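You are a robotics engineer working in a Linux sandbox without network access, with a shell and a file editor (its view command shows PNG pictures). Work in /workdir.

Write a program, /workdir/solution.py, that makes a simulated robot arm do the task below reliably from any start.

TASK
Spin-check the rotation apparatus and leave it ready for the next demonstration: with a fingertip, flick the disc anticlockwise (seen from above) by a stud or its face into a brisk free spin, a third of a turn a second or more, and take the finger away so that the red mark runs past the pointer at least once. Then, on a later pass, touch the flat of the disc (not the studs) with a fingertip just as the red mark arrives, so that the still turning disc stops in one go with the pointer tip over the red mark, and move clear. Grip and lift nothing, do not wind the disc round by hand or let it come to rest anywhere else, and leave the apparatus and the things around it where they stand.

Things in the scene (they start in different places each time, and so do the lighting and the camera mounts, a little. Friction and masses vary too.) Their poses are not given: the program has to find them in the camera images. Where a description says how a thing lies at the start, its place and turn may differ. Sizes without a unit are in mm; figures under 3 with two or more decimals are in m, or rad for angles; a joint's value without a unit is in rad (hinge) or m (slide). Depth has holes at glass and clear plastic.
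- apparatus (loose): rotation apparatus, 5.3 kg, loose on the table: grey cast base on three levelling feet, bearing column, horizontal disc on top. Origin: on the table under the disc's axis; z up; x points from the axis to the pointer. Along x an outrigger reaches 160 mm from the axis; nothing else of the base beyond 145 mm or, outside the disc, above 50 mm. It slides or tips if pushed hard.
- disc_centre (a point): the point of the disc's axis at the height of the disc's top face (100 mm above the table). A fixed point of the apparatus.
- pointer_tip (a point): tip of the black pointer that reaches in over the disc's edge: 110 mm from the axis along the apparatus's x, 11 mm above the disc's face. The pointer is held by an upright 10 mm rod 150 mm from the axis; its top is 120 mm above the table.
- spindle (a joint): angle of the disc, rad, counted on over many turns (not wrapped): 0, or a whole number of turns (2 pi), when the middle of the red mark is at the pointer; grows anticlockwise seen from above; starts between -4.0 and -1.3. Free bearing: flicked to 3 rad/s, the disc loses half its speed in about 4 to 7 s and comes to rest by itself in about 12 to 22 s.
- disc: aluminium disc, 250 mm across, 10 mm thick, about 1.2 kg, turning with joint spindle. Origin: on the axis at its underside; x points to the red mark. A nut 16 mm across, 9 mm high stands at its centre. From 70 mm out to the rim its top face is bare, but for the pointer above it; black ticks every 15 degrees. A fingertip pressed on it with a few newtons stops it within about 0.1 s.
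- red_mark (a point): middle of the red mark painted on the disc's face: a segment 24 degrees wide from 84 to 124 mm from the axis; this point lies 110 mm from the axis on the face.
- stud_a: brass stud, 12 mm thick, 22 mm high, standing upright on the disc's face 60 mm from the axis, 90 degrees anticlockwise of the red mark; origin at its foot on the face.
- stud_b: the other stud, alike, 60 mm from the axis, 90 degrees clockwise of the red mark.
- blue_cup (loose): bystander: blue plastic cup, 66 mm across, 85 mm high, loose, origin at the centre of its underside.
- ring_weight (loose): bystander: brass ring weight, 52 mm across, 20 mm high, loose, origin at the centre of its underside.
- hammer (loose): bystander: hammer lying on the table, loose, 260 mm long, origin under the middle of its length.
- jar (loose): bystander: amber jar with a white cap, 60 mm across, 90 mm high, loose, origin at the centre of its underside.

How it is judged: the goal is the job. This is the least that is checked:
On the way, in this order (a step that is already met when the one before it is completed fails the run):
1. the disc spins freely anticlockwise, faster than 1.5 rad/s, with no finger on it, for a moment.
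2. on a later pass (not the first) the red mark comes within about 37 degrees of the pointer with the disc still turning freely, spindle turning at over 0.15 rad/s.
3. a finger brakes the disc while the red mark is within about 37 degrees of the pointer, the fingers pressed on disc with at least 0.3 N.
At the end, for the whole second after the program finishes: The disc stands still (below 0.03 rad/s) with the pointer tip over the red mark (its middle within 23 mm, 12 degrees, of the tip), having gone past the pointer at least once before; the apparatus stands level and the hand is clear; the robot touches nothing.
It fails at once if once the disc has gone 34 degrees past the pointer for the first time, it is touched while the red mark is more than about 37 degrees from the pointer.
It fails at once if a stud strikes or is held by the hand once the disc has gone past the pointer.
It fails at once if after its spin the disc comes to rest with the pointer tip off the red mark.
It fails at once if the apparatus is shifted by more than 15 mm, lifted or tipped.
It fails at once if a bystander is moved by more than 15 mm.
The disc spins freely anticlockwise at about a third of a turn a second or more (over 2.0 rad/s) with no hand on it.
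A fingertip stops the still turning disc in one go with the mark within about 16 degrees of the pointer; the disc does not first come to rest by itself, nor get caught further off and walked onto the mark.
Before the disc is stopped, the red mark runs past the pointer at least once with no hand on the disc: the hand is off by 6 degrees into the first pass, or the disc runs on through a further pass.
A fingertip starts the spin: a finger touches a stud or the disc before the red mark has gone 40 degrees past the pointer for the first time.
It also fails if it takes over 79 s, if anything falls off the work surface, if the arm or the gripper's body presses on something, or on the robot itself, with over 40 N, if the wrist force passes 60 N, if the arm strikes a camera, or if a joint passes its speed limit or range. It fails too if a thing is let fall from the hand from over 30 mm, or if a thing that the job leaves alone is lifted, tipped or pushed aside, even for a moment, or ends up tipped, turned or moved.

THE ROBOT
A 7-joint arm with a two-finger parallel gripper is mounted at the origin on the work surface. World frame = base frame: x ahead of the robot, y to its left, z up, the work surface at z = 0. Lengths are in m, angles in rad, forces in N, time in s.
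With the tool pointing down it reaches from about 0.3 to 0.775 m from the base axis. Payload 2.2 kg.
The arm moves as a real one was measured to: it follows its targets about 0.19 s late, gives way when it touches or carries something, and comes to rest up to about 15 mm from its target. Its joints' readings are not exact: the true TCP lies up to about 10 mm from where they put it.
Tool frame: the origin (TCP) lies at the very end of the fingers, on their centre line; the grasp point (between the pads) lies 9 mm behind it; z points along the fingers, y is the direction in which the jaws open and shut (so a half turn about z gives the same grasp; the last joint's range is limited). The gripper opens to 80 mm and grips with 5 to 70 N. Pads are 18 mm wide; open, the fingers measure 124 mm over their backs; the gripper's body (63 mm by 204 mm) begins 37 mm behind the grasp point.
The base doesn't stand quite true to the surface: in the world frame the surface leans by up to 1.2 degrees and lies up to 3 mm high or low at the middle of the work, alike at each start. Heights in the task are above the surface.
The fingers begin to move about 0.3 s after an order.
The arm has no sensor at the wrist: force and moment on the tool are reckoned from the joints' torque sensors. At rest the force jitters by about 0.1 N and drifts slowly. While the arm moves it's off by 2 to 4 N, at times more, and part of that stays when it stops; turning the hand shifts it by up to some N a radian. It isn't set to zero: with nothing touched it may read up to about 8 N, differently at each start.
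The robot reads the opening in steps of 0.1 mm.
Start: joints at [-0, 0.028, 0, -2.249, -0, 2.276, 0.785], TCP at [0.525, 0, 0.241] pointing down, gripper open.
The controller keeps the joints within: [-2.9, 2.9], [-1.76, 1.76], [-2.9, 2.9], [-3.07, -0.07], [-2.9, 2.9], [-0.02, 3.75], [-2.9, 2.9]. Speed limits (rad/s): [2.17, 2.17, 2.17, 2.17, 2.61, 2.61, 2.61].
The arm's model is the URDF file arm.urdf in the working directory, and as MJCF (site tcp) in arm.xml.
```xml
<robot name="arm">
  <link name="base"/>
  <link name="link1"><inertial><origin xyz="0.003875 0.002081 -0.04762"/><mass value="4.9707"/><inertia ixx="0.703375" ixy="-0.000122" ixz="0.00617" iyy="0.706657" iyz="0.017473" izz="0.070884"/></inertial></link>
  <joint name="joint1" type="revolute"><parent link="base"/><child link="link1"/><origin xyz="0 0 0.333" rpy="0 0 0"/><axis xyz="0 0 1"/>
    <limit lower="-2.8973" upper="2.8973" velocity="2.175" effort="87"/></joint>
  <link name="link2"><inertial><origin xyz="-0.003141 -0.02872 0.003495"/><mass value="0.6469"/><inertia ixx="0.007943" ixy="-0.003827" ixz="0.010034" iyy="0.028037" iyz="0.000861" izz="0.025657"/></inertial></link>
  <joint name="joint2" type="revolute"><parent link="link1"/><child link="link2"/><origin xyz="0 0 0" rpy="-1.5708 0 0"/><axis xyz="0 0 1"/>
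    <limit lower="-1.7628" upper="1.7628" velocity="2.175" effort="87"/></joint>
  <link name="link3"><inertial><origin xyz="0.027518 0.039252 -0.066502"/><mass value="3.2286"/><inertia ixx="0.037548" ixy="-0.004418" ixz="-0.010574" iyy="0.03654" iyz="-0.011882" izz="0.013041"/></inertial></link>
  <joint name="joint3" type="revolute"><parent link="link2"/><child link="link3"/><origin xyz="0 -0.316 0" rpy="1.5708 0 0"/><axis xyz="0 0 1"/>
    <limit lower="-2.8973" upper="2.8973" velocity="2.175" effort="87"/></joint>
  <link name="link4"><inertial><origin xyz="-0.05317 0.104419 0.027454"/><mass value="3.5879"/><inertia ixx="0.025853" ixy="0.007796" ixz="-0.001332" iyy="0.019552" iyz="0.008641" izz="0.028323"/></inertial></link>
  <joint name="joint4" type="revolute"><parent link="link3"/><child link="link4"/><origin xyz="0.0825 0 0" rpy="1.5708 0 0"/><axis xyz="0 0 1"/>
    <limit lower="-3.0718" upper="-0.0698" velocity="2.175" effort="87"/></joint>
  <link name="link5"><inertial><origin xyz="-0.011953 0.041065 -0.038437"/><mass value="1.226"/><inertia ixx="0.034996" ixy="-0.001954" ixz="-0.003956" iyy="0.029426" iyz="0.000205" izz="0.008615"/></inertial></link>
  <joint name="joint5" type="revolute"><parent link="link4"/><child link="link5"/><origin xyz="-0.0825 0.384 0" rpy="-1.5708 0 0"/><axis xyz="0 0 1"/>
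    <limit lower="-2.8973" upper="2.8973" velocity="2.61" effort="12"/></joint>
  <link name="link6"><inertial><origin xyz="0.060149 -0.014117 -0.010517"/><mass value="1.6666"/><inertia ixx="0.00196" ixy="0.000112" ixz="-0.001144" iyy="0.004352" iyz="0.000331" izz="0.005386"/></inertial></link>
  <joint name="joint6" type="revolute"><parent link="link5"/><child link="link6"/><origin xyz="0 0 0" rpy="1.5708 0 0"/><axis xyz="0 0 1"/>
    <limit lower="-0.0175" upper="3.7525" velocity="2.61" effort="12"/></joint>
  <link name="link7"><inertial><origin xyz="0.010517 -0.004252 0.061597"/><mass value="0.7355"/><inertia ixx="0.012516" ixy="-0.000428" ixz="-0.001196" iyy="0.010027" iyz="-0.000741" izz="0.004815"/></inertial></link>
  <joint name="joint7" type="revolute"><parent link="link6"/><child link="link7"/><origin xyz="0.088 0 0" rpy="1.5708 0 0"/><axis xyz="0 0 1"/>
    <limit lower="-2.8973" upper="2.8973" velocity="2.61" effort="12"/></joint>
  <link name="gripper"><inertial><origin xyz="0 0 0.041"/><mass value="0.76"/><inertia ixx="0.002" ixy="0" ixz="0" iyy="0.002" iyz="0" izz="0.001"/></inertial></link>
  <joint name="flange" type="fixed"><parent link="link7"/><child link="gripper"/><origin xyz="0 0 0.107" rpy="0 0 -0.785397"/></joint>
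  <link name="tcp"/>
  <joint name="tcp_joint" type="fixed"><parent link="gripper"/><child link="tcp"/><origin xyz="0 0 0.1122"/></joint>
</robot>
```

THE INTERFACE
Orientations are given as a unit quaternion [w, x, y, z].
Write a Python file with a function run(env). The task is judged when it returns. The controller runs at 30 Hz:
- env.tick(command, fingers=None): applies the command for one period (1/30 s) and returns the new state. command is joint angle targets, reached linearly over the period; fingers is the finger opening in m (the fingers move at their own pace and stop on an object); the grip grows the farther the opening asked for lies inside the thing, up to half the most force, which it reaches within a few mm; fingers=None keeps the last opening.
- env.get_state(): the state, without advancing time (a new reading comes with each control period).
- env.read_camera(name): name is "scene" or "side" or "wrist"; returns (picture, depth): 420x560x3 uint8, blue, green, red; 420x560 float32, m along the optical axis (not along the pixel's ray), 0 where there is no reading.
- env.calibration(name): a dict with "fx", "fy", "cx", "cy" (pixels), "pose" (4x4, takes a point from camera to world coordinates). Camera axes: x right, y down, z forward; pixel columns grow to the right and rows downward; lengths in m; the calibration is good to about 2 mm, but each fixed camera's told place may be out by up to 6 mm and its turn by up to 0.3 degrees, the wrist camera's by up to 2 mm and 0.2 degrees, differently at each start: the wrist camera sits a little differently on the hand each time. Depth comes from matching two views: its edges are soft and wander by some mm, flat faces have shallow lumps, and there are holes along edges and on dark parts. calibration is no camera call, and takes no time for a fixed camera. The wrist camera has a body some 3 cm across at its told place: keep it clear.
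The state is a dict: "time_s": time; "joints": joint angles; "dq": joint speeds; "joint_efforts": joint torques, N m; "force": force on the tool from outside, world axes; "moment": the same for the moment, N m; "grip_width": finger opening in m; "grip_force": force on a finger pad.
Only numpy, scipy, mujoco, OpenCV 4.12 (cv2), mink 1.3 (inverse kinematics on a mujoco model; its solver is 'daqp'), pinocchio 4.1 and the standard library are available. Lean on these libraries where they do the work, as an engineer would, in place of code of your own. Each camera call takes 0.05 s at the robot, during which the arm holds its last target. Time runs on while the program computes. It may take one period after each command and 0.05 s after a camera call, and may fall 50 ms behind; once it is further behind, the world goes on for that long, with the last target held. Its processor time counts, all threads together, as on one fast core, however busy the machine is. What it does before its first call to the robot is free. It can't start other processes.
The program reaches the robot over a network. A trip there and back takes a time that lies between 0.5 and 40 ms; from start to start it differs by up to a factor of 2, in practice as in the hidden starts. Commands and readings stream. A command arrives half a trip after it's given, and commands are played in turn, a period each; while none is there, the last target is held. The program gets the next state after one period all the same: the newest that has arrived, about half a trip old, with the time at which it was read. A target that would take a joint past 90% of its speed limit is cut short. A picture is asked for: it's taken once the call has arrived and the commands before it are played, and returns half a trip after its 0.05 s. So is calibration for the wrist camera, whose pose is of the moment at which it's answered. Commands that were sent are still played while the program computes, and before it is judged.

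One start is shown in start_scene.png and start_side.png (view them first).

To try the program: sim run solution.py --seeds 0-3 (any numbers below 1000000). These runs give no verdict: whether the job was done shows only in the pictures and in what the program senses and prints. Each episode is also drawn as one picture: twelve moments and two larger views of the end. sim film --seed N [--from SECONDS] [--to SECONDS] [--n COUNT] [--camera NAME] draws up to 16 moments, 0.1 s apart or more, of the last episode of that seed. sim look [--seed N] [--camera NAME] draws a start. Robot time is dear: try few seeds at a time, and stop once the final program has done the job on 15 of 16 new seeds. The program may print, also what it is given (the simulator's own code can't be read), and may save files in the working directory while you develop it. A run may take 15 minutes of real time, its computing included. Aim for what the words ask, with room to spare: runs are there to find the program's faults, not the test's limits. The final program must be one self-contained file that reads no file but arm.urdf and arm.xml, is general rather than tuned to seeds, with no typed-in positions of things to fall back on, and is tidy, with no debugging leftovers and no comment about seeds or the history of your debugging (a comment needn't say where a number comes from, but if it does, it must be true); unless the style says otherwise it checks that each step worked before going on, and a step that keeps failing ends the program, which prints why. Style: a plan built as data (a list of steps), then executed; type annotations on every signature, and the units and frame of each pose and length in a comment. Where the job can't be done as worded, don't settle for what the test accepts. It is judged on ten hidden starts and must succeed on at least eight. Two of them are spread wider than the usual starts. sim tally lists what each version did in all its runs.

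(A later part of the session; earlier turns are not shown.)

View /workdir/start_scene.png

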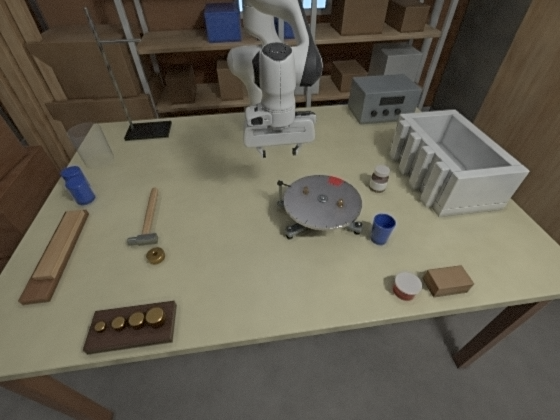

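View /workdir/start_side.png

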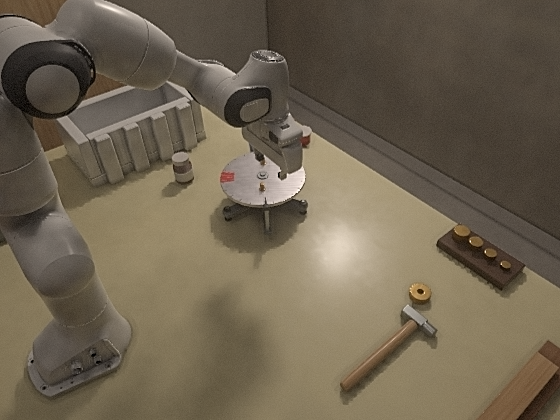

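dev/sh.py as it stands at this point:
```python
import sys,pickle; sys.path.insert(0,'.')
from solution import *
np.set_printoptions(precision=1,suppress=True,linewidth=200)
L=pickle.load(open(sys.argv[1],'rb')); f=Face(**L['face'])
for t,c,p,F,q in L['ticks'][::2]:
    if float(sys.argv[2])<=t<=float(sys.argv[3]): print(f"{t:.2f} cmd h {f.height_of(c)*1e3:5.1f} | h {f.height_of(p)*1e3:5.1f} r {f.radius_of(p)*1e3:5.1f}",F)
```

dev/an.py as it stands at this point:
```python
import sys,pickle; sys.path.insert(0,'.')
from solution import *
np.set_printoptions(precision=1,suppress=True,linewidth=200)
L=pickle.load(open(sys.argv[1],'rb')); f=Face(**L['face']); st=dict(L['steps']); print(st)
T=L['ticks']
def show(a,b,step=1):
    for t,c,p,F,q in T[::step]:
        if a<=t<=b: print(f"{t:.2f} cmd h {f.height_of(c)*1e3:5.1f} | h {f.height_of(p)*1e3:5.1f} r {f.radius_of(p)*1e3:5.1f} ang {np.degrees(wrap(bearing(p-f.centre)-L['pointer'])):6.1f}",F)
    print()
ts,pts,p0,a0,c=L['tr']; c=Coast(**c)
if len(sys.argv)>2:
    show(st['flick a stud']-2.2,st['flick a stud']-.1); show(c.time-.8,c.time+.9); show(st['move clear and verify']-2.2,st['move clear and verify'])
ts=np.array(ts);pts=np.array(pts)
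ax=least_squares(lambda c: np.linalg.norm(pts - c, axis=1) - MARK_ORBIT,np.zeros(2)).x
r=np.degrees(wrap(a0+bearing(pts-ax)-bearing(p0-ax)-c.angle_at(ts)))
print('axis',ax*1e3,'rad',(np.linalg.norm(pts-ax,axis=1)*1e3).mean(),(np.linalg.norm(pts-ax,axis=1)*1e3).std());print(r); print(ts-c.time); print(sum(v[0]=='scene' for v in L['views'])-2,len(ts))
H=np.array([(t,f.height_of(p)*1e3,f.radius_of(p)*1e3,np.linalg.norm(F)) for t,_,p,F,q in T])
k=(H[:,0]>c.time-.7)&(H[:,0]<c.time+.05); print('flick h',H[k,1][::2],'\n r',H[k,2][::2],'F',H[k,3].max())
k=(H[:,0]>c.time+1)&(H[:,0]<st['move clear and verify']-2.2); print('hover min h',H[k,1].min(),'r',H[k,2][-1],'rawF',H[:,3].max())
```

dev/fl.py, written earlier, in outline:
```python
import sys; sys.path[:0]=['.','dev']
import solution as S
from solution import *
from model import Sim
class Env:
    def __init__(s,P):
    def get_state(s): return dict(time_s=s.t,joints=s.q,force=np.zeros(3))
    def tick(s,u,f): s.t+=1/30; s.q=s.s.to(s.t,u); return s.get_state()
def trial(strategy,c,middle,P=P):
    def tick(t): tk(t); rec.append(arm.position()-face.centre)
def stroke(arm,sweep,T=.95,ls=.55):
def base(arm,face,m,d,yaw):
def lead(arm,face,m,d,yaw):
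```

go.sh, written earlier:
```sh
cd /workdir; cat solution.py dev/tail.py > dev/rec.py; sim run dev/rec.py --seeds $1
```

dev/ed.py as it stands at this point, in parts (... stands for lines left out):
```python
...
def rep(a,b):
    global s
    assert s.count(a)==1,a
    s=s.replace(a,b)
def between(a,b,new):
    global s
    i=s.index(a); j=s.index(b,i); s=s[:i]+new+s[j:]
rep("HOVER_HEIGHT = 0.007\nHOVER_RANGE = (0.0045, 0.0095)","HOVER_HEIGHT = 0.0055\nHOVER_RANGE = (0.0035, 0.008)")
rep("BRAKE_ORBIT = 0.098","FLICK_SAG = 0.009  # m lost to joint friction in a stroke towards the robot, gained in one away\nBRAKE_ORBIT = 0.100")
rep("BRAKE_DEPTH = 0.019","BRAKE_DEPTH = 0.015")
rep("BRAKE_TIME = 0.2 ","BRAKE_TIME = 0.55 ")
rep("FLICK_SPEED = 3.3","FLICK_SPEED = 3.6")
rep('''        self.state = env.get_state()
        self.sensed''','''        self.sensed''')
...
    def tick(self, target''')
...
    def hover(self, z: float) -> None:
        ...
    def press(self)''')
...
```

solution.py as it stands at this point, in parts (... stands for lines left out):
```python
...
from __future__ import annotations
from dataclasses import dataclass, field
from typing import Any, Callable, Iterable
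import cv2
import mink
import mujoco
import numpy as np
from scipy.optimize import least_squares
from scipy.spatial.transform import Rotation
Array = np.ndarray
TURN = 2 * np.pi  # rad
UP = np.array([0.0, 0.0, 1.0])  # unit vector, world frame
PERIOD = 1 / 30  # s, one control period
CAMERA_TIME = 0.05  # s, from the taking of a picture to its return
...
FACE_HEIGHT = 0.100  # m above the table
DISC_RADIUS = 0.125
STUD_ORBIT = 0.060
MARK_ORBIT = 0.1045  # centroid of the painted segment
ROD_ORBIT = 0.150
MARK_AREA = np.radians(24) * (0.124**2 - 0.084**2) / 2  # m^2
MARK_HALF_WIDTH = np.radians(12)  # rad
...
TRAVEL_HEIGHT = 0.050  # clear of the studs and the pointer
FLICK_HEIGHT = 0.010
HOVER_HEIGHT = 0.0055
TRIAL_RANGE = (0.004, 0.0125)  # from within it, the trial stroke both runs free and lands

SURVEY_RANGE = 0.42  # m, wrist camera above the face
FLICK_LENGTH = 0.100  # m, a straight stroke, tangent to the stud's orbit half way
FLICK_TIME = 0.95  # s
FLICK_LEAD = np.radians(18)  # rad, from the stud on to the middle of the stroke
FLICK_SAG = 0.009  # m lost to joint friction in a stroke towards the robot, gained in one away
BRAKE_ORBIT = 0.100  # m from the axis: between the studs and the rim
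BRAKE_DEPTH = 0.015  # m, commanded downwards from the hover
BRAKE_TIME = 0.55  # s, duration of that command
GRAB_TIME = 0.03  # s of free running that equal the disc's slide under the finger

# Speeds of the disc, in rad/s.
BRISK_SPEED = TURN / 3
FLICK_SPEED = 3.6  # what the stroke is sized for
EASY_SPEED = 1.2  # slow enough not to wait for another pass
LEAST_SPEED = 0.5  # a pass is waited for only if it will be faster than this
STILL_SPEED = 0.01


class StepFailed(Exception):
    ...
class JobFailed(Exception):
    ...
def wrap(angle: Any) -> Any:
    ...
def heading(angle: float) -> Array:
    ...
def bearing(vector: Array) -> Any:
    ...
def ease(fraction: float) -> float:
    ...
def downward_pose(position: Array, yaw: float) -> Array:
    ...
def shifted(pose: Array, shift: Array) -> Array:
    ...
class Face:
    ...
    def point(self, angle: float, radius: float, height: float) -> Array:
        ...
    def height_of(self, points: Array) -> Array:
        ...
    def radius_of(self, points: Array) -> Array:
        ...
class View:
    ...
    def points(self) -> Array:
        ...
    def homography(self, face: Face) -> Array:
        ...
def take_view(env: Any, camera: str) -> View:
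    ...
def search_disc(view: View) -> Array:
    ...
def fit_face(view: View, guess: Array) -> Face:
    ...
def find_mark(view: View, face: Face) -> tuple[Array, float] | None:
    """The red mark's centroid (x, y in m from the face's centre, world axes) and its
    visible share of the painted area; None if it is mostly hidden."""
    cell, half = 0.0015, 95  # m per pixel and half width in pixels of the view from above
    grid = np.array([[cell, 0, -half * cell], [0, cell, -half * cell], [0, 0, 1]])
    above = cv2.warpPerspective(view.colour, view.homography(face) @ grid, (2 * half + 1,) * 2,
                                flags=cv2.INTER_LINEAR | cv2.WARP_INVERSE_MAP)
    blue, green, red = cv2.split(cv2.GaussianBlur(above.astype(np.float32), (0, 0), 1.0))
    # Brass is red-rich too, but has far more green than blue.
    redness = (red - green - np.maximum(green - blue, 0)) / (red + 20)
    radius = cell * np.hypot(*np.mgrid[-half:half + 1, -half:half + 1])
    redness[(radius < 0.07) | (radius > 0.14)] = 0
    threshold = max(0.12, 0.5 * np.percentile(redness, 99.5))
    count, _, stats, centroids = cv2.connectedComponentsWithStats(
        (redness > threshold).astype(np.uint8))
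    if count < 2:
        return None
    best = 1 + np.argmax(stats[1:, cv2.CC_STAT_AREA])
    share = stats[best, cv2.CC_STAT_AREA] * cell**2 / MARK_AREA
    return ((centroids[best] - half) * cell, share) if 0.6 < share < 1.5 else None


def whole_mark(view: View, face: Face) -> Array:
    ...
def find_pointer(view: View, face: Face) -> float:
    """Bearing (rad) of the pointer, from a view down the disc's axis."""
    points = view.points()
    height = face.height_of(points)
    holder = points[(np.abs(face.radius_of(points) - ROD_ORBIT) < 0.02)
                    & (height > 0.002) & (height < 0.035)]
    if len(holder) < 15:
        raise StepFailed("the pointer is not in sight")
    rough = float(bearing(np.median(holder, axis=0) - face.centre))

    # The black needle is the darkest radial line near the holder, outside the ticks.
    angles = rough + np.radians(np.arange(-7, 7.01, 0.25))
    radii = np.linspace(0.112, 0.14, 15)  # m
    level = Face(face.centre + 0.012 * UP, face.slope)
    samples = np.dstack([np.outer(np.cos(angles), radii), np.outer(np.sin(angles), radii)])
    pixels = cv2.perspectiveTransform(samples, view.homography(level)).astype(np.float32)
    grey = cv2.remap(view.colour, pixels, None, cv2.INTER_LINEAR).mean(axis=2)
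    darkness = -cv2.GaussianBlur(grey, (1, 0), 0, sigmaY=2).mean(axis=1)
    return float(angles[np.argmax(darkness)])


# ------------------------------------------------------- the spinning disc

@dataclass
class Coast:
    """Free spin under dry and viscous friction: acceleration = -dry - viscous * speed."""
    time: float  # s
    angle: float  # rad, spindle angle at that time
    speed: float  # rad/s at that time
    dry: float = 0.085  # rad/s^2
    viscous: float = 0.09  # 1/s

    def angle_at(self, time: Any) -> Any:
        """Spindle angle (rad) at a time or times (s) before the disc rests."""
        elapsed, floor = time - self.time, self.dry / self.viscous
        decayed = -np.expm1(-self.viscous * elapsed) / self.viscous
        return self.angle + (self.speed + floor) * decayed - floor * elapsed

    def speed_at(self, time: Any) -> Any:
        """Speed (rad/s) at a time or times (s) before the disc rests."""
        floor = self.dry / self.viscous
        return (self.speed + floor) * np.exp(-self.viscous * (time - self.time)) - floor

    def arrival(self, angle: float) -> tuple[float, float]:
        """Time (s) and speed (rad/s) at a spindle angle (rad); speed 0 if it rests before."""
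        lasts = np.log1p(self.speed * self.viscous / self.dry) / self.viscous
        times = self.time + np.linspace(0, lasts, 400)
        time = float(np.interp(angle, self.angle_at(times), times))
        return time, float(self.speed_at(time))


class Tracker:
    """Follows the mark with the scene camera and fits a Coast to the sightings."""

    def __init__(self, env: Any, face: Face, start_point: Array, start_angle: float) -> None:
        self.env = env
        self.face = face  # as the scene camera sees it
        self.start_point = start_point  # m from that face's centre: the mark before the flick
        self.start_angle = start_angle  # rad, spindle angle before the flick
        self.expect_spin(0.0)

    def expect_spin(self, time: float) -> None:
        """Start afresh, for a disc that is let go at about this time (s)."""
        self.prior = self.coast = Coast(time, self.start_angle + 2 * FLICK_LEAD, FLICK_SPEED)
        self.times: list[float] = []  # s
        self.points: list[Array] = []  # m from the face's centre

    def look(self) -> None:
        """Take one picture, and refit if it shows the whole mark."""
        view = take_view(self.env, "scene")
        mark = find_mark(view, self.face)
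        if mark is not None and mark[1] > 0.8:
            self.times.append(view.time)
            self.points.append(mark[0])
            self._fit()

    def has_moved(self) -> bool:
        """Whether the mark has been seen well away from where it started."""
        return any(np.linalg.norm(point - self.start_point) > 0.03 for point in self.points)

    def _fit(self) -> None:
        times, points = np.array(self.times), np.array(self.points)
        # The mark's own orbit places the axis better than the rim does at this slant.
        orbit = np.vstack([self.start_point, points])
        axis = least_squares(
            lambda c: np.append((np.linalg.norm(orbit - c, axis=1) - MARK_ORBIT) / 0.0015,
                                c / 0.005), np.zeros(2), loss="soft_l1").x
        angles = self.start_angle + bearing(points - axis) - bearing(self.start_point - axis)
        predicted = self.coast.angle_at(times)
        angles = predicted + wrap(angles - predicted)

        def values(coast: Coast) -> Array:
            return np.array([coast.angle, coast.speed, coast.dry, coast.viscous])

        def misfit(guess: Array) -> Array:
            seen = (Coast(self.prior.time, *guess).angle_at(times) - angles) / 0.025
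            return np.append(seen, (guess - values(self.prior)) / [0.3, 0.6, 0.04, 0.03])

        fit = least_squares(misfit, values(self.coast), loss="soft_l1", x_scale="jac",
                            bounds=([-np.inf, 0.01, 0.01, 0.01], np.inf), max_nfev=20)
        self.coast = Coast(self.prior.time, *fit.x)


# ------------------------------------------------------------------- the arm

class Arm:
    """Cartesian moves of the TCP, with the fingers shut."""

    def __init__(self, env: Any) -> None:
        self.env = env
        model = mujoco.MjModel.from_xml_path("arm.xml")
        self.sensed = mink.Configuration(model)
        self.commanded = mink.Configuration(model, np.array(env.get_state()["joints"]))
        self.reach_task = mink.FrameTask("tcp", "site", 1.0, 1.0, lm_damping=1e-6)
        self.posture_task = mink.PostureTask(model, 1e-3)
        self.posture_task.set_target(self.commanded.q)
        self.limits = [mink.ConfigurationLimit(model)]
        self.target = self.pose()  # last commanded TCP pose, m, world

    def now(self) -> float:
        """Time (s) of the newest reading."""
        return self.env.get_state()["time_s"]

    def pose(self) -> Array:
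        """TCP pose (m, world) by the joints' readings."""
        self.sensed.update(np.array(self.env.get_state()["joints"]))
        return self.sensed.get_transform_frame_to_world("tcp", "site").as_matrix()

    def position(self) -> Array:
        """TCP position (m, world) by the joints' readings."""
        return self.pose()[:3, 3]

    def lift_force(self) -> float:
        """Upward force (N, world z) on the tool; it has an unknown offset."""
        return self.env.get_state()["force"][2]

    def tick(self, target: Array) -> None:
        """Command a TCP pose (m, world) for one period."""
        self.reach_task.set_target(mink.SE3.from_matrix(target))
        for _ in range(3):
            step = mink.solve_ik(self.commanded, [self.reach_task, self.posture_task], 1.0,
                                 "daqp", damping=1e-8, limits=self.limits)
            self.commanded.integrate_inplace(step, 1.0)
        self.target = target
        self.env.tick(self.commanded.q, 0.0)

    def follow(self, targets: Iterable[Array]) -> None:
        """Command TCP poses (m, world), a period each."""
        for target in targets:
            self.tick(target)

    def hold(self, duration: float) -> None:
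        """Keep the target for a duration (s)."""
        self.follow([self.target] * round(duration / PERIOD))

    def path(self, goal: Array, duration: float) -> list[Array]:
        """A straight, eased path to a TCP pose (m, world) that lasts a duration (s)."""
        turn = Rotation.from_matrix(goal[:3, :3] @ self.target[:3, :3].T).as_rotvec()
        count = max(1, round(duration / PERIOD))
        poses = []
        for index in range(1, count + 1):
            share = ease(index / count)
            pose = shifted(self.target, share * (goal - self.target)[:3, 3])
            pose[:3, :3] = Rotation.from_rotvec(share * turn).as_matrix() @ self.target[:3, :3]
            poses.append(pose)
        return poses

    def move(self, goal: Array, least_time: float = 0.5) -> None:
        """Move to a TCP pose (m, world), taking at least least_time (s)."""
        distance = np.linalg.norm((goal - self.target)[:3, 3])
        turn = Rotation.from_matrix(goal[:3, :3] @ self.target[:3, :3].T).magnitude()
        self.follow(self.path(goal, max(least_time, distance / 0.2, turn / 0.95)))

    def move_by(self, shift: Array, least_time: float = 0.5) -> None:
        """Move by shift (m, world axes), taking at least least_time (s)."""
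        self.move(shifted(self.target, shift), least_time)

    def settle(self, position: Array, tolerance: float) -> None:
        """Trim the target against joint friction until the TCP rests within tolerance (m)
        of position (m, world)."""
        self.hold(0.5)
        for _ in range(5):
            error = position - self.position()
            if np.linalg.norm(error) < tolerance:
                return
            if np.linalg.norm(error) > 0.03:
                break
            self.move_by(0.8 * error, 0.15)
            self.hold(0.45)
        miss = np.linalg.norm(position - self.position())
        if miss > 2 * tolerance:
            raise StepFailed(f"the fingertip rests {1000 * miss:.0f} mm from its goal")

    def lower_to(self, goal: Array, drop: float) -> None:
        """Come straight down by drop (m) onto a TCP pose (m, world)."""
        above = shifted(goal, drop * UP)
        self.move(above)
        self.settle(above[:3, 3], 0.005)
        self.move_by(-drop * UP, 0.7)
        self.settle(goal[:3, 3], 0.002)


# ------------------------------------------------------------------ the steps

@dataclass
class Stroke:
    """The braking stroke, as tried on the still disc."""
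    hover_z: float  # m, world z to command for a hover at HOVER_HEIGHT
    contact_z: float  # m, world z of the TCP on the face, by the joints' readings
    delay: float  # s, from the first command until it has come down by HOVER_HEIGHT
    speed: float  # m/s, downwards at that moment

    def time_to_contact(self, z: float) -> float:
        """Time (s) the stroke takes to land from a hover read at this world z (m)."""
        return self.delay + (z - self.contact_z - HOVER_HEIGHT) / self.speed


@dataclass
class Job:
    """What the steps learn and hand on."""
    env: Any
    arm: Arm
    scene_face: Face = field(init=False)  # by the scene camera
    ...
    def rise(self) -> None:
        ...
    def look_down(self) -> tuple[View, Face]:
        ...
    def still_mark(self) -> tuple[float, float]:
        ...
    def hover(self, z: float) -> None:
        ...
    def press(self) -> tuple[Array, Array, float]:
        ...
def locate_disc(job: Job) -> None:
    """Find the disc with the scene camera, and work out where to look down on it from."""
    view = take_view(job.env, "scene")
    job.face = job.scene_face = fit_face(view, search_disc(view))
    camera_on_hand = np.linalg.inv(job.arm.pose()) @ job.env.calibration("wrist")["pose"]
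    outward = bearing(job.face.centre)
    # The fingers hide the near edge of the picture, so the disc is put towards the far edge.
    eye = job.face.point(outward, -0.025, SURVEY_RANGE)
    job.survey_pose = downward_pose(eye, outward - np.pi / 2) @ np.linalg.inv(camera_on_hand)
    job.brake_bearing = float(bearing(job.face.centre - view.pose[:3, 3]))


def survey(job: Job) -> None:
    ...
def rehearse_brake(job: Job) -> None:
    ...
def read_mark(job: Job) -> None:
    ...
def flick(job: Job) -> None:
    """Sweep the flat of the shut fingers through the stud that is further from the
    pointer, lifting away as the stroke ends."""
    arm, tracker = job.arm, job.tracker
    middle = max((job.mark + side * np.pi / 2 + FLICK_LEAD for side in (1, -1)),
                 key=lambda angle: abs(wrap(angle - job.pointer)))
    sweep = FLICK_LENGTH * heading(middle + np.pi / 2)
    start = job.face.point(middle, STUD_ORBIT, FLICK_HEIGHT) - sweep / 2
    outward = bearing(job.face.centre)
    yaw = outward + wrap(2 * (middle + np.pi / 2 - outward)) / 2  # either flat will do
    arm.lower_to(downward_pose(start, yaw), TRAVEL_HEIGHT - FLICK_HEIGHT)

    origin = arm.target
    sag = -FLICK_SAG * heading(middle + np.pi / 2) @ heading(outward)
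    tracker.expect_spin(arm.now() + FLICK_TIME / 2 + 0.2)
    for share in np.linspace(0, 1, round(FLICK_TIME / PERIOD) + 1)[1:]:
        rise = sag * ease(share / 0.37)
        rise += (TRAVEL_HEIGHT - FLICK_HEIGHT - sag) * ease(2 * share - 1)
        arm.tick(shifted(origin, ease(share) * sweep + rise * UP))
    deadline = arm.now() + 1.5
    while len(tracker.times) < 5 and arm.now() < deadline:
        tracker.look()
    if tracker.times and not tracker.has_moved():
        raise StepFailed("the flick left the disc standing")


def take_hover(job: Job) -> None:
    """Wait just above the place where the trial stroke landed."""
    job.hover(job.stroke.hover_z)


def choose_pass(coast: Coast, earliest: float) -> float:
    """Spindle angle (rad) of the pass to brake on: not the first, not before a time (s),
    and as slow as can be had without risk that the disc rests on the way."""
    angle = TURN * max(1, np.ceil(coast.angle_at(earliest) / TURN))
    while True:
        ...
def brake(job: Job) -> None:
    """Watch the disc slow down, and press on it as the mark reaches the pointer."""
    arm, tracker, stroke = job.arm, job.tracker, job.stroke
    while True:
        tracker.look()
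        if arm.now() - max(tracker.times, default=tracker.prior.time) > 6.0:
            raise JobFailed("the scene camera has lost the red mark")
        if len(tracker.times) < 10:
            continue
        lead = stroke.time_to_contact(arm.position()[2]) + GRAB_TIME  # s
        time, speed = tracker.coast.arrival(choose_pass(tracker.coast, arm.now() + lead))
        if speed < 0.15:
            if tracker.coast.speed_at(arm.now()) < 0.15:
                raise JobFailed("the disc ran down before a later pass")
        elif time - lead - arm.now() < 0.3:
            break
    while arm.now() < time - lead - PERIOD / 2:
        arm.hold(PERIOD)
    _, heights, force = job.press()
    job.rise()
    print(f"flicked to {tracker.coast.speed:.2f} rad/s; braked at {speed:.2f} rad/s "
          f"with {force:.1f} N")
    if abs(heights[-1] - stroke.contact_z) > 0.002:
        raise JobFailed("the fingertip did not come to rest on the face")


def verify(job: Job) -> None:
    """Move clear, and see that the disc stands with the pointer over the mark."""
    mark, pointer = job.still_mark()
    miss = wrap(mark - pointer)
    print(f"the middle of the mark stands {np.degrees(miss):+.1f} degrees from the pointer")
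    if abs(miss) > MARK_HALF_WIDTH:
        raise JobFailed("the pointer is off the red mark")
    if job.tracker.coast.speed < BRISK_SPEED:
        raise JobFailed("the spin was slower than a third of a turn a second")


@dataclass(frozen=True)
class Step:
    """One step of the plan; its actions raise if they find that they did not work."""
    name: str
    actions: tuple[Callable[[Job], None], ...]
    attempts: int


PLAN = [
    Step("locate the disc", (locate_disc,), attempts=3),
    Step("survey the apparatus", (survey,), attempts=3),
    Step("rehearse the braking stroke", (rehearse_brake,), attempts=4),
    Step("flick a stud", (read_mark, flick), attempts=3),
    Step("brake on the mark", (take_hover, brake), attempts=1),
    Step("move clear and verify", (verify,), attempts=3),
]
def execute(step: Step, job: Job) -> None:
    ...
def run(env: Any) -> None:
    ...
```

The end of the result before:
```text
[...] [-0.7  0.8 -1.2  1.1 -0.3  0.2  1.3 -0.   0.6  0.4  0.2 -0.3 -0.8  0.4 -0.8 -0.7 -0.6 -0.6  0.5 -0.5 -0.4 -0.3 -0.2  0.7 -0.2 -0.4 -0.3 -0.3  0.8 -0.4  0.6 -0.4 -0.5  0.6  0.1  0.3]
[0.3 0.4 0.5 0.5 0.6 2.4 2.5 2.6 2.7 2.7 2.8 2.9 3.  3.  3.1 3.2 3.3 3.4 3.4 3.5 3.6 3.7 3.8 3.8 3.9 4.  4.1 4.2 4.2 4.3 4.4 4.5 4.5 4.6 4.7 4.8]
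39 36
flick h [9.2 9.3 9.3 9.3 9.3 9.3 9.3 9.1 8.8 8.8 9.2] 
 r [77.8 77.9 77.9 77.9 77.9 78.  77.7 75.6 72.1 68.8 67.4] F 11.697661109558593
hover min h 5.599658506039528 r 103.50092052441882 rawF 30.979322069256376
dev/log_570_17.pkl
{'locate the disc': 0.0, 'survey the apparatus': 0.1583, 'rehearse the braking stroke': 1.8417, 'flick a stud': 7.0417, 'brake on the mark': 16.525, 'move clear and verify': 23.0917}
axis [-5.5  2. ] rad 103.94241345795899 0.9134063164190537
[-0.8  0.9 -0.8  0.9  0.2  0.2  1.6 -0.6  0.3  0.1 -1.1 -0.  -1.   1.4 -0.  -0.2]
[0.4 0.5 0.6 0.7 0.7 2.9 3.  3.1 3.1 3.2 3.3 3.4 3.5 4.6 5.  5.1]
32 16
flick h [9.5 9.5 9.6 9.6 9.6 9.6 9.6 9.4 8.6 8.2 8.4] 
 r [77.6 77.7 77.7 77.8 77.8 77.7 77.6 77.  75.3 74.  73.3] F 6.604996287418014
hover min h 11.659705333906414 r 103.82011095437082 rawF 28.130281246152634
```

```bash
cd /workdir; cat > dev/vis.py <<'E'
import sys,pickle; sys.path.insert(0,'.')
from solution import *
import solution as S
L=pickle.load(open(sys.argv[1],'rb')); f=Face(**L['scene_face']); ts=L['tr'][0]; tiles=[]
for c,im,d,K,P,t in L['views'][2:]:
    if c!='scene': continue
    full=np.zeros((420,560,3),'u1'); full[130:290,170:420]=im; v=View(full,None,K,P,t); m=find_mark(v,f)
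    u=v.homography(f)@[0,0,1]; x,y=(u[:2]/u[2]).astype(int)
    tile=cv2.resize(full[y-45:y+35,x-50:x+50],None,fx=2,fy=2,interpolation=cv2.INTER_CUBIC)
    cv2.putText(tile,'%.2f'%m[1] if m else '-',(2,14),0,.5,(0,255,0) if t in ts else (0,255,255)); tiles.append(tile)
tiles=tiles[:56]; tiles+=[tiles[0]*0]*(-len(tiles)%7)
cv2.imwrite('dev/w.png',np.vstack([np.hstack(tiles[i:i+7]) for i in range(0,len(tiles),7)]))
E
python3 dev/vis.py dev/log_570_17.pkl;  python3 dev/sh.py dev/log_570_17.pkl 20.6 23
```

View /workdir/dev/w.png

```text
20.89 cmd h   5.3 | h   5.6 r 104.2 [ 0.2 -5.2  0.2]
20.96 cmd h   5.3 | h   5.6 r 104.2 [ 0.3 -5.2  0.2]
21.02 cmd h   5.3 | h   5.6 r 104.2 [ 0.3 -5.3  0.3]
21.09 cmd h   5.2 | h   5.6 r 104.2 [ 0.3 -5.3  0.3]
21.16 cmd h   4.5 | h   5.6 r 104.2 [ 0.3 -5.4  0.2]
21.23 cmd h   2.6 | h   5.6 r 104.2 [ 0.3 -5.4  0.2]
21.29 cmd h  -0.5 | h   5.6 r 104.2 [ 0.3 -4.7  0.3]
21.36 cmd h  -4.0 | h   5.4 r 104.1 [-0.6 -5.   0.6]
21.43 cmd h  -7.0 | h   4.7 r 103.9 [-0.6 -3.6  1.2]
21.49 cmd h  -9.0 | h   3.1 r 103.7 [-1.3 -1.1  1.4]
21.56 cmd h  -9.7 | h   0.6 r 103.7 [ 2.  -2.6  1.3]
21.62 cmd h  -9.7 | h  -0.1 r 103.7 [-3.1 -4.   5.2]
21.69 cmd h  -9.7 | h  -0.1 r 103.6 [-4.3 -2.8  7.2]
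21.76 cmd h  -9.7 | h  -0.0 r 103.6 [-2.5 -2.3  6.4]
21.82 cmd h  -9.7 | h  -0.0 r 103.6 [-2.2 -1.6  6.7]
21.89 cmd h  -9.7 | h  -0.0 r 103.6 [-2.6 -1.7  6.8]
21.96 cmd h  -9.7 | h  -0.0 r 103.6 [-2.9 -1.8  6.5]
22.02 cmd h  -9.7 | h  -0.0 r 103.6 [-2.8 -1.9  6.5]
22.09 cmd h  -9.7 | h  -0.0 r 103.6 [-2.8 -1.8  6.6]
22.16 cmd h  -9.7 | h  -0.0 r 103.6 [-2.7 -1.8  6.5]
22.23 cmd h  -9.7 | h  -0.0 r 103.6 [-2.6 -1.9  6.6]
22.29 cmd h  -9.7 | h  -0.0 r 103.6 [-2.7 -1.9  6.6]
22.36 cmd h  -9.4 | h  -0.0 r 103.6 [-2.6 -1.8  6.7]
22.43 cmd h  -7.6 | h  -0.0 r 103.6 [-2.7 -1.8  6.5]
22.49 cmd h  -3.5 | h  -0.0 r 103.6 [-2.7 -1.8  6.7]
22.56 cmd h   2.8 | h  -0.0 r 103.6 [-2.6 -2.   6.8]
22.62 cmd h  11.0 | h  -0.0 r 103.6 [-2.8 -1.8  6.6]
22.69 cmd h  20.1 | h   0.1 r 103.5 [-0.9 -1.4  2. ]
22.76 cmd h  29.3 | h   0.5 r 103.3 [ 0.9 -3.  -0.4]
22.82 cmd h  37.5 | h   2.5 r 102.2 [ 0.3 -3.2 -1.2]
22.89 cmd h  43.8 | h   6.7 r 100.9 [-0.6 -1.4 -2.4]
22.96 cmd h  47.9 | h  13.1 r  99.8 [-0.9 -2.2 -1.9]
```

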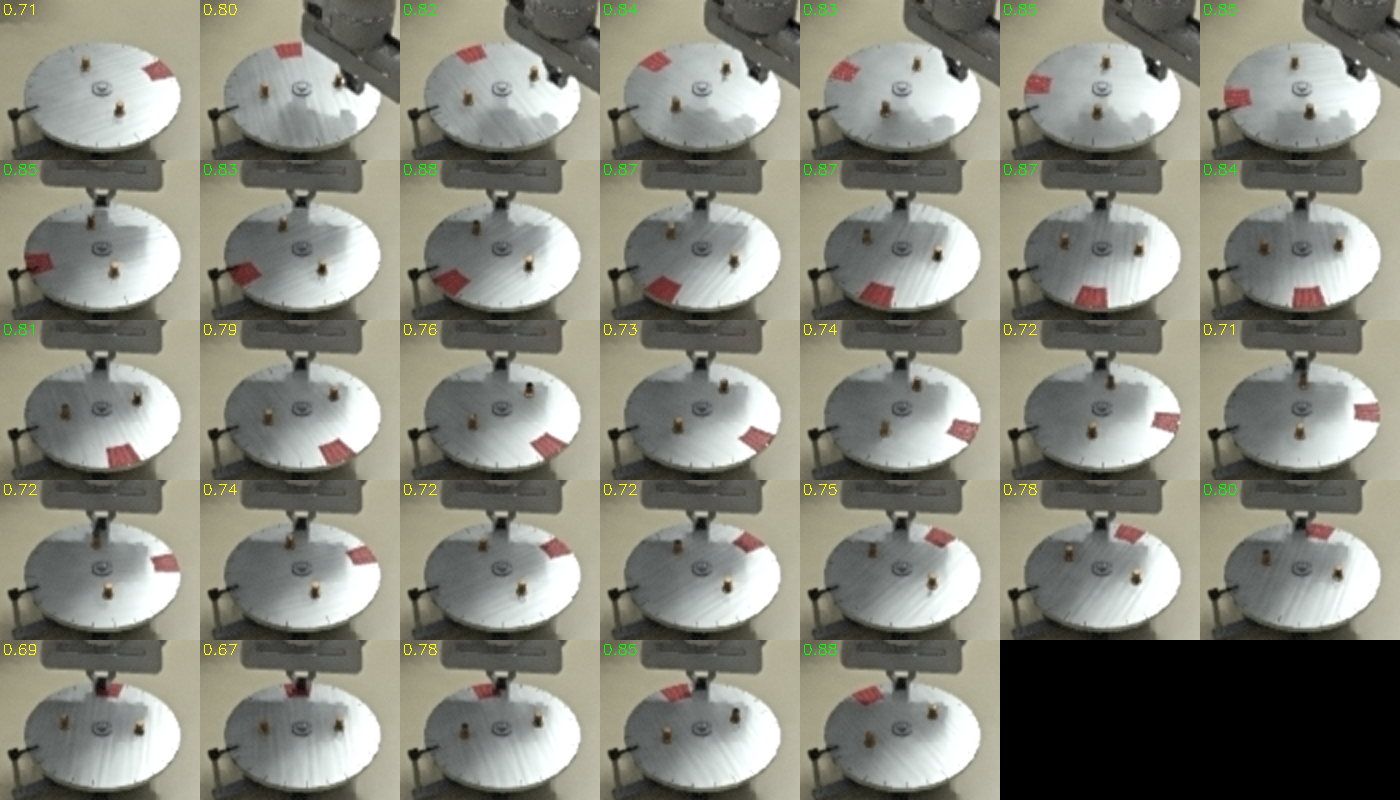

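```bash
cd /workdir; cat > dev/ed3.py <<'E'
exec(open('dev/ed.py').read().split('rep("HOVER')[0])
rep("(red - green - np.maximum(green - blue, 0)) / (red + 20)","red - green - np.maximum(green - blue, 0)")
rep("max(0.12, 0.5 * np.percentile(redness, 99.5))","max(10.0, 0.45 * np.percentile(redness, 99.3))")
rep("if 0.6 < share < 1.5","if 0.5 < share < 1.5")
rep("mark[1] > 0.8:","mark[1] > 0.7:")
rep("FLICK_TIME = 0.95","FLICK_TIME = 0.8")
rep("FLICK_SPEED = 3.6","FLICK_SPEED = 4.4")
rep("GRAB_TIME = 0.03  # s of free running that equal the disc's slide under the finger","BRAKE_TRIM = 0.015  # s, to land after the predicted arrival: this centres the stop")
rep("arm.position()[2]) + GRAB_TIME","arm.position()[2]) - BRAKE_TRIM")
rep('''    yaw = outward + wrap(2 * (middle + np.pi / 2 - outward)) / 2  # either flat will do
''','''    # Either flat will do: take the one with less turn to the hover, in the last joint's range.
    handy = outward + np.clip(wrap(job.brake_bearing + np.pi - outward), -0.15, 1.0)
    yaw = handy + wrap(2 * (middle + np.pi / 2 - handy)) / 2
''')
rep("len(tracker.times) < 10","len(tracker.times) < 8")
open('solution.py','w').write(s)
E
python3 dev/ed3.py; cat > dev/shares.py <<'E'
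import sys,pickle; sys.path.insert(0,'.')
from solution import *
for n in sys.argv[1:]:
  L=pickle.load(open(n,'rb')); f=Face(**L['scene_face']); o=[];w=[]
  for c,im,d,K,P,t in L['views'][1:]:
    if c=='scene' and im.shape[0]<400:
        full=np.zeros((420,560,3),'u1'); full[130:290,170:420]=im; m=find_mark(View(full,None,K,P,t),f); o.append(m[1] if m else 0)
    elif c=='wrist':
        v=View(im,d,K,P,t); ff=fit_face(v,f.centre); m=find_mark(v,ff); w.append((round(m[1],2),round(np.degrees(bearing(m[0])),1),round(np.degrees(find_pointer(v,ff)),1)))
  print(n,np.percentile(o,[0,10,50,100]).round(2) if o else '',np.array(w).tolist())
E
python3 dev/shares.py dev/log_*; rm dev/log_*;  bash dev/go.sh 3-6; for f in $(ls -t dev/log_* | head -4); do echo $f; python3 dev/an.py $f | tail -4; done; python3 dev/shares.py dev/log_*
```

```text
dev/log_570_17.pkl [0.8  0.84 0.9  0.96] [[1.02, 109.1, -70.3], [1.02, 108.6, -69.9], [1.02, 108.5, -70.0], [1.02, -75.5, -69.7], [1.02, -75.3, -69.9]]
dev/log_570_54.pkl  [[1.04, -125.8, 10.0]]
dev/log_571_10.pkl  [[1.01, 61.5, -83.9]]
dev/log_598_7.pkl [0.64 0.92 0.98 1.04] [[1.02, 161.6, -94.6], [1.02, 161.5, -94.8], [1.01, 161.4, -94.8], [1.01, -99.4, -95.0], [1.01, -99.4, -94.8]]
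seed 3: ran (31.85 s, 0.17 s of it while the program computed)
  peaks (forces smoothed over 0.04 s; joint_speed as a share of its limit): {'wrist_N': 15.72, 'joint_speed': 0.7}
  printed:
    flicked to 5.29 rad/s; braked at 1.22 rad/s with 3.8 N
    the middle of the mark stands +3.8 degrees from the pointer
    done
    [('locate t', 0.0), ('survey t', 0.1), ('rehearse', 1.8), ('flick a ', 7.0), ('brake on', 16.7), ('move cle', 27.5)]
    centre [0.5744 0.0051 0.1049] ptr -1.4665763704992778
    {'hover_z': 0.1086, 'contact_z': 0.1033, 'delay': 0.5126, 'speed': 0.038}
    start -3.75 {'time': 15.925, 'angle': -3.649, 'speed': 5.289, 'dry': 0.081, 'viscous': 0.113} 68
    dev/log_571_10.pkl
seed 4: ran (31.03 s, 0.11 s of it while the program computed)
  peaks (forces smoothed over 0.04 s; joint_speed as a share of its limit): {'wrist_N': 14.3, 'joint_speed': 0.53}
  printed:
    flicked to 4.03 rad/s; braked at 1.33 rad/s with 3.3 N
    the middle of the mark stands -2.3 degrees from the pointer
    done
    [('locate t', 0.0), ('survey t', 0.1), ('rehearse', 1.9), ('flick a ', 7.2), ('brake on', 17.3), ('move cle', 26.7)]
    centre [0.6041 0.1066 0.1056] ptr -1.6596357325898206
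    {'hover_z': 0.1099, 'contact_z': 0.1044, 'delay': 0.5334, 'speed': 0.0267}
    start -2.39 {'time': 16.692, 'angle': -2.32, 'speed': 4.03, 'dry': 0.071, 'viscous': 0.099} 71
    dev/log_599_109.pkl
seed 5: ran (29.27 s, 0.17 s of it while the program computed)
  peaks (forces smoothed over 0.04 s; joint_speed as a share of its limit): {'wrist_N': 15.71, 'joint_speed': 0.67}
  printed:
    flicked to 4.99 rad/s; braked at 1.48 rad/s with 5.1 N
    the middle of the mark stands +2.5 degrees from the pointer
    done
    [('locate t', 0.0), ('survey t', 0.2), ('rehearse', 1.9), ('flick a ', 7.1), ('brake on', 16.4), ('move cle', 24.9)]
    centre [ 0.5747 -0.03    0.1049] ptr -1.6727532156960625
    {'hover_z': 0.1083, 'contact_z': 0.103, 'delay': 0.5126, 'speed': 0.0379}
    start -3.86 {'time': 15.75, 'angle': -3.784, 'speed': 4.989, 'dry': 0.093, 'viscous': 0.124} 47
    dev/log_573_-25.pkl
seed 6: ran (29.55 s, 0.13 s of it while the program computed)
  peaks (forces smoothed over 0.04 s; joint_speed as a share of its limit): {'wrist_N': 16.7, 'joint_speed': 0.64}
  printed:
    flicked to 4.29 rad/s; braked at 1.24 rad/s with 5.6 N
    the middle of the mark stands +1.5 degrees from the pointer
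    done
    [('locate t', 0.0), ('survey t', 0.2), ('rehearse', 1.9), ('flick a ', 7.1), ('brake on', 16.4), ('move cle', 25.2)]
    centre [ 0.5563 -0.0058  0.1044] ptr -1.3537635160366401
    {'hover_z': 0.1083, 'contact_z': 0.103, 'delay': 0.5135, 'speed': 0.0377}
    start -1.34 {'time': 15.7, 'angle': -1.254, 'speed': 4.286, 'dry': 0.077, 'viscous': 0.121} 51
    dev/log_559_-1.pkl
seed 3 drawn, picture: /workdir/pics/film_13_3.png
seed 4 drawn, picture: /workdir/pics/film_13_4.png
seed 5 drawn, picture: /workdir/pics/film_13_5.png
seed 6 drawn, picture: /workdir/pics/film_13_6.png
4 run
dev/log_599_109.pkl
71 71
flick h [9.8 9.7 9.6 9.7 9.7 9.7 9.7 9.7 9.2 8.3 8.  8.5] 
 r [77.8 77.9 78.  78.  78.  78.1 78.1 78.3 77.3 75.1 73.8 73.5] F 5.794626050472652
hover min h 5.631879423137649 r 104.04770746150365 rawF 11.479653109181577
dev/log_571_10.pkl
69 68
flick h [11.1 11.1 11.1 11.1 11.1 11.1 11.1 11.  10.8 10.   8.9] 
 r [78.2 78.2 78.2 78.2 78.2 77.9 76.7 73.8 68.6 64.3 59.6] F 7.019978651670487
hover min h 5.58294663511048 r 103.6488121512345 rawF 24.828129503018285
dev/log_559_-1.pkl
54 51
flick h [10.9 10.9 10.9 10.9 10.9 10.9 10.9 10.5  9.7  8.9  8.7] 
 r [77.8 77.8 77.8 77.8 77.8 77.6 76.7 74.5 70.2 65.1 62.6] F 14.451330414440177
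hover min h 5.559926137559312 r 103.78935438050661 rawF 38.85456001665674
dev/log_573_-25.pkl
47 47
flick h [11.3 11.3 11.2 11.3 11.3 11.3 11.2 11.  10.1  9.2  8.5] 
 r [78.3 78.3 78.3 78.3 78.2 77.9 76.7 73.8 68.8 64.6 60.3] F 22.133745885411997
hover min h 5.556430589119946 r 103.92465749898321 rawF 24.38581603394008
dev/log_559_-1.pkl [0.   0.84 0.91 0.95] [[1.01, -154.0, -77.9], [1.01, -154.1, -77.5], [1.02, -154.2, -77.7], [1.01, -76.1, -77.5], [1.01, -76.1, -77.7]]
dev/log_571_10.pkl [0.   0.95 1.03 1.07] [[1.01, 61.5, -83.9], [1.01, 61.1, -83.9], [1.01, 61.1, -84.1], [1.04, -80.2, -84.0], [1.04, -80.2, -84.0]]
dev/log_573_-25.pkl [0.83 0.91 1.02 1.06] [[1.02, 43.2, -95.9], [1.02, 43.0, -95.9], [1.02, 43.0, -95.8], [1.03, -93.1, -95.8], [1.03, -93.1, -95.6]]
dev/log_599_109.pkl [0.7  0.97 1.03 1.08] [[1.06, 129.6, -95.3], [1.06, 127.9, -95.1], [1.07, 128.0, -95.1], [1.06, -97.4, -94.9], [1.07, -97.4, -95.1]]
```

```bash
cd /workdir; sim film --seed 6 --from 15.4 --to 16.5 --n 12 --camera side; sim film --seed 6 --from 23.3 --to 25.2 --n 16 --camera side;  python3 dev/an.py dev/log_559_-1.pkl v | awk '$1>15.4 && $1<16.5'
```

```text
picture: /workdir/pics/part_1_6.png
picture: /workdir/pics/part_2_6.png
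15.43 cmd h  16.7 | h  10.9 r  76.7 ang  172.2 [-2.2  5.2  1.1]
15.47 cmd h  16.8 | h  10.8 r  75.8 ang  172.4 [-2.7  3.9 -0.3]
15.50 cmd h  16.8 | h  10.5 r  74.5 ang  172.9 [-3.3  3.6  1.7]
15.53 cmd h  17.0 | h  10.2 r  72.6 ang  173.9 [-2.6  4.4  2.1]
15.57 cmd h  18.1 | h   9.7 r  70.2 ang  175.6 [-2.6  5.4  1. ]
15.60 cmd h  20.4 | h   9.2 r  67.3 ang  178.1 [-1.8  5.2  0.1]
15.63 cmd h  24.0 | h   8.9 r  65.1 ang -179.5 [-1.3 14.2  2.2]
15.67 cmd h  28.6 | h   8.8 r  64.0 ang -176.6 [-2.2  9.7  1.3]
15.70 cmd h  33.8 | h   8.7 r  62.6 ang -172.3 [-0.4 11.4  0.8]
15.73 cmd h  39.0 | h   8.7 r  60.9 ang -166.9 [-0.7  9.9 -1.4]
15.77 cmd h  43.6 | h   9.0 r  59.2 ang -160.6 [-1.8  6.2 -3.7]
15.80 cmd h  47.1 | h   9.8 r  57.5 ang -153.3 [-1.5  5.  -2.8]
15.83 cmd h  49.4 | h  11.3 r  56.2 ang -145.4 [-1.7  3.5 -2.5]
15.87 cmd h  50.5 | h  13.9 r  55.3 ang -137.4 [-3.3  3.  -0.8]
15.90 cmd h  50.6 | h  17.3 r  55.0 ang -129.9 [-2.5  3.9 -2.6]
16.38 cmd h  50.6 | h  47.3 r  67.4 ang -108.1 [-3.2  2.2  0.8]
16.42 cmd h  50.6 | h  47.1 r  67.7 ang -108.1 [-2.3  2.3 -0.1]
16.45 cmd h  50.6 | h  46.9 r  67.9 ang -108.0 [-2.   1.7  1.7]
16.48 cmd h  50.6 | h  46.8 r  68.1 ang -108.0 [-1.7  2.5  0.8]
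```

View /workdir/pics/part_1_6.png

View /workdir/pics/part_2_6.png

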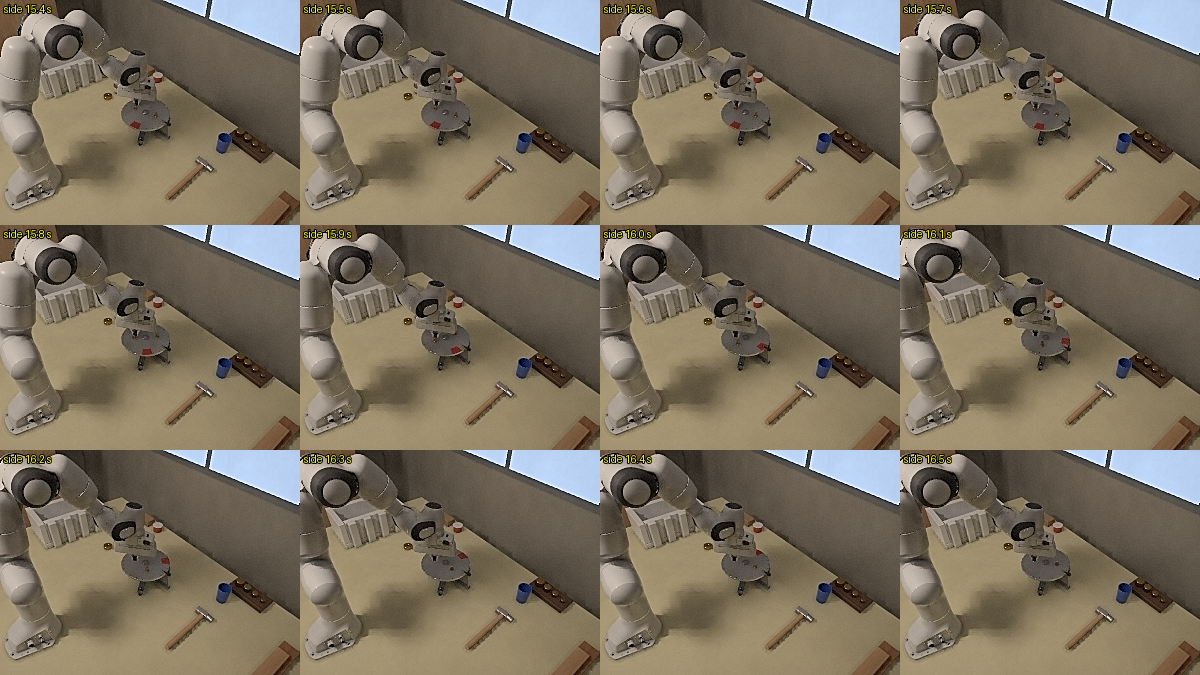

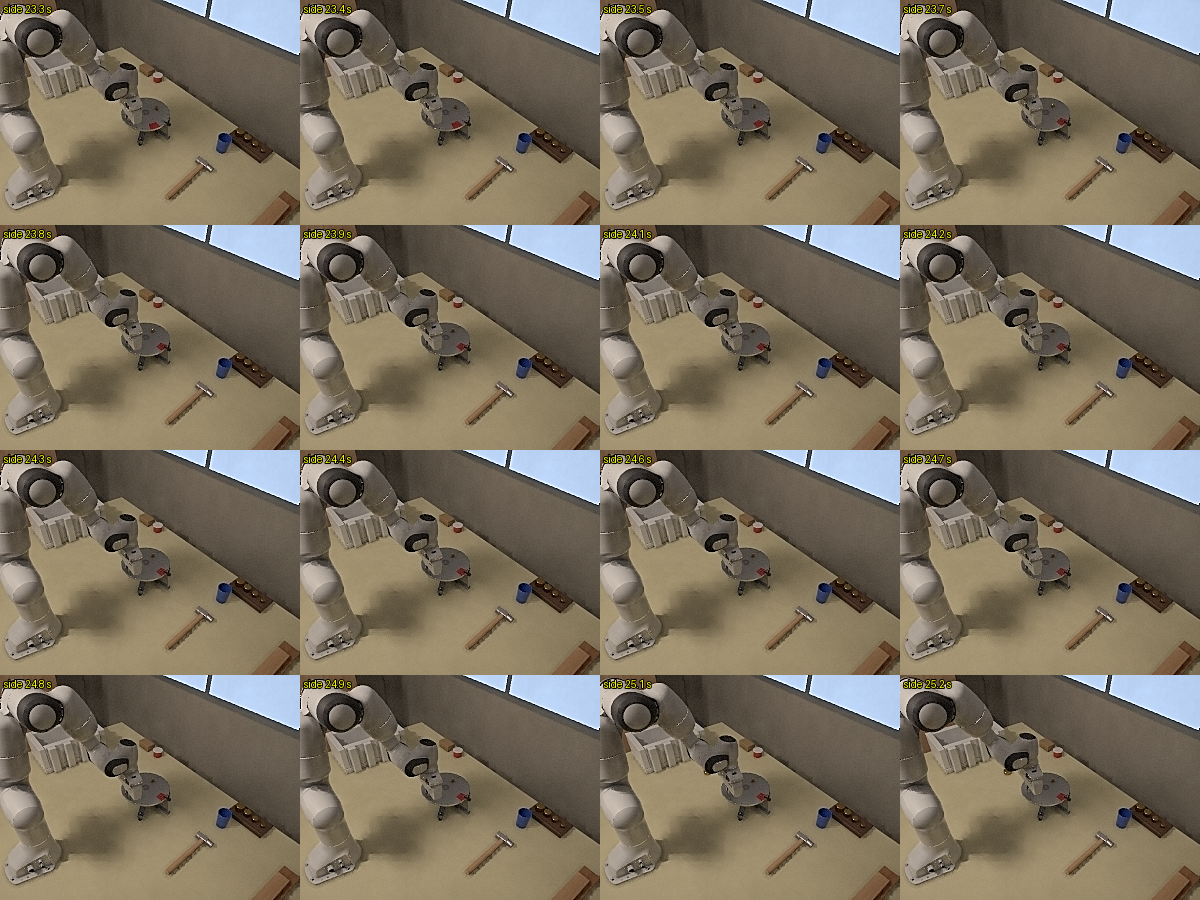

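```bash
cd /workdir; cat > dev/ed4.py <<'E'
exec(open('dev/ed.py').read().split('rep("HOVER')[0])
rep('''    job.hover(job.stroke.hover_z)
''','''    job.hover(job.stroke.hover_z)
    for _ in range(4):  # while the arm comes to rest
        job.tracker.look()
    gap = job.arm.position()[2] - job.stroke.contact_z
    if not 0.001 < gap < TRIAL_RANGE[1]:
        job.stroke.hover_z += HOVER_HEIGHT - gap
        raise StepFailed(f"the fingertip hovers {1000 * gap:.1f} mm above the face")
''')
rep('''    Step("brake on the mark", (take_hover, brake), attempts=1),''','''    Step("hover over the face", (take_hover,), attempts=2),
    Step("brake on the mark", (brake,), attempts=1),''')
rep("self.start_angle + 2 * FLICK_LEAD","self.start_angle + FLICK_LEAD")
rep("np.arange(-7, 7.01, 0.25)","np.arange(-5, 5.01, 0.25)")
open('solution.py','w').write(s)
E
python3 dev/ed4.py
cat > dev/wide.py <<'E'
from fl import *
import glob,pickle,types
for n in glob.glob('dev/log_*'):
    L=pickle.load(open(n,'rb')); o=[]
    for c,im,d,K,Pp,t in L['views']:
        if c=='wrist':
            v=View(im,d,K,Pp,t); f=fit_face(v,L['face']['centre']); p=v.points(); h=f.height_of(p); H=p[(abs(f.radius_of(p)-.15)<.02)&(h>.002)&(h<.035)]
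            o.append((len(H),round(float(np.degrees(bearing(np.median(H,0)-f.centre)-find_pointer(v,f))),1)))
    print(o)
cam=np.array([[0,-.924,-.382,.0839],[1,0,0,-.0116],[0,-.382,.924,-.0928],[0,0,0,1]]); cam[:3,:3]=Rotation.from_matrix(cam[:3,:3]).as_matrix()
rng=np.random.default_rng(1); out=[]
for i in range(150):
    c=np.array([rng.uniform(.45,.69),rng.uniform(-.2,.25),.1]); ptr=rng.uniform(-np.pi,np.pi); sp=rng.uniform(-4,-1.3)
    env=Env(P); arm=Arm(env); job=Job(env,arm); job.face=Face(c,np.zeros(2)); o=bearing(c)
    job.survey_pose=downward_pose(job.face.point(o,-.025,.42),o-np.pi/2)@np.linalg.inv(cam)
    b=bearing(c-[1.27,-.08,0]); ap=wrap(b-ptr); job.brake_bearing=ptr+np.copysign(max(abs(ap),np.radians(40)),ap); job.pointer=ptr; job.mark=ptr+sp
    U=[];E=[];X=[];tk=arm.tick
    def tick(t): tk(t); U.append(arm.commanded.q.copy()); E.append(np.linalg.norm(arm.commanded.get_transform_frame_to_world('tcp','site').translation()-t[:3,3])); X.append(arm.position())
    arm.tick=tick
    job.tracker=types.SimpleNamespace(expect_spin=lambda t:0,times=[1]*5,has_moved=lambda:True)
    try:
        arm.move(job.survey_pose); arm.hold(.7); job.hover(.1055); arm.hold(.7); job.rise(); arm.move(job.survey_pose); arm.hold(1); n0=len(X); flick(job); n1=len(X); t0=arm.now(); arm.hold(.4); job.hover(.1055); t1=arm.now(); arm.hold(.7)
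    except StepFailed as e: print(c,e); continue
    U=np.array(U);X=np.array(X); h=job.face.height_of(X)*1e3; r=job.face.radius_of(X)*1e3
    low=h[n1+10:]<25
    out.append([np.abs(U[:,6]).max(),U[:,3].max(),U[:,5].max(),(abs(np.diff(U,axis=0))*30/np.array([2.17]*4+[2.61]*3)).max(),max(E)*1e3,t1-t0,h[n1:].min(),r[n1+10:][low].min(),r[-1],h[n1-24:n1].min(),h[n1-12:n1-4].max()])
np.set_printoptions(precision=2); out=np.array(out); print('q7 q4 q6 speed ikerr transit hoverh rlow r flickmin flickmax'); print(out.min(0)); print(out.max(0)); print(np.percentile(out,90,axis=0))
E
python3 dev/wide.py
```

```text
[(326, -0.5), (358, -0.2), (326, 0.0), (332, -0.2), (346, 0.0)]
[(289, -0.2), (354, -0.2), (343, -0.5), (346, -0.5), (351, -0.5)]
[(297, 0.2), (314, 0.0), (293, -0.2), (316, -0.2), (304, -0.2)]
[(357, -0.2), (306, -0.2), (318, -0.2), (278, -0.5), (309, -0.2)]
q7 q4 q6 speed ikerr transit hoverh rlow r flickmin flickmax
[ 0.78 -2.25  2.37  0.45  0.    2.13  5.57 99.26 99.6   5.38  8.64]
[  2.46  -0.87   2.78   0.96   0.03   4.07   5.96 104.37 105.13  11.5   14.3 ]
[  2.06  -1.41   2.75   0.82   0.01   3.17   5.84 103.49 104.18  10.8   13.17]
```

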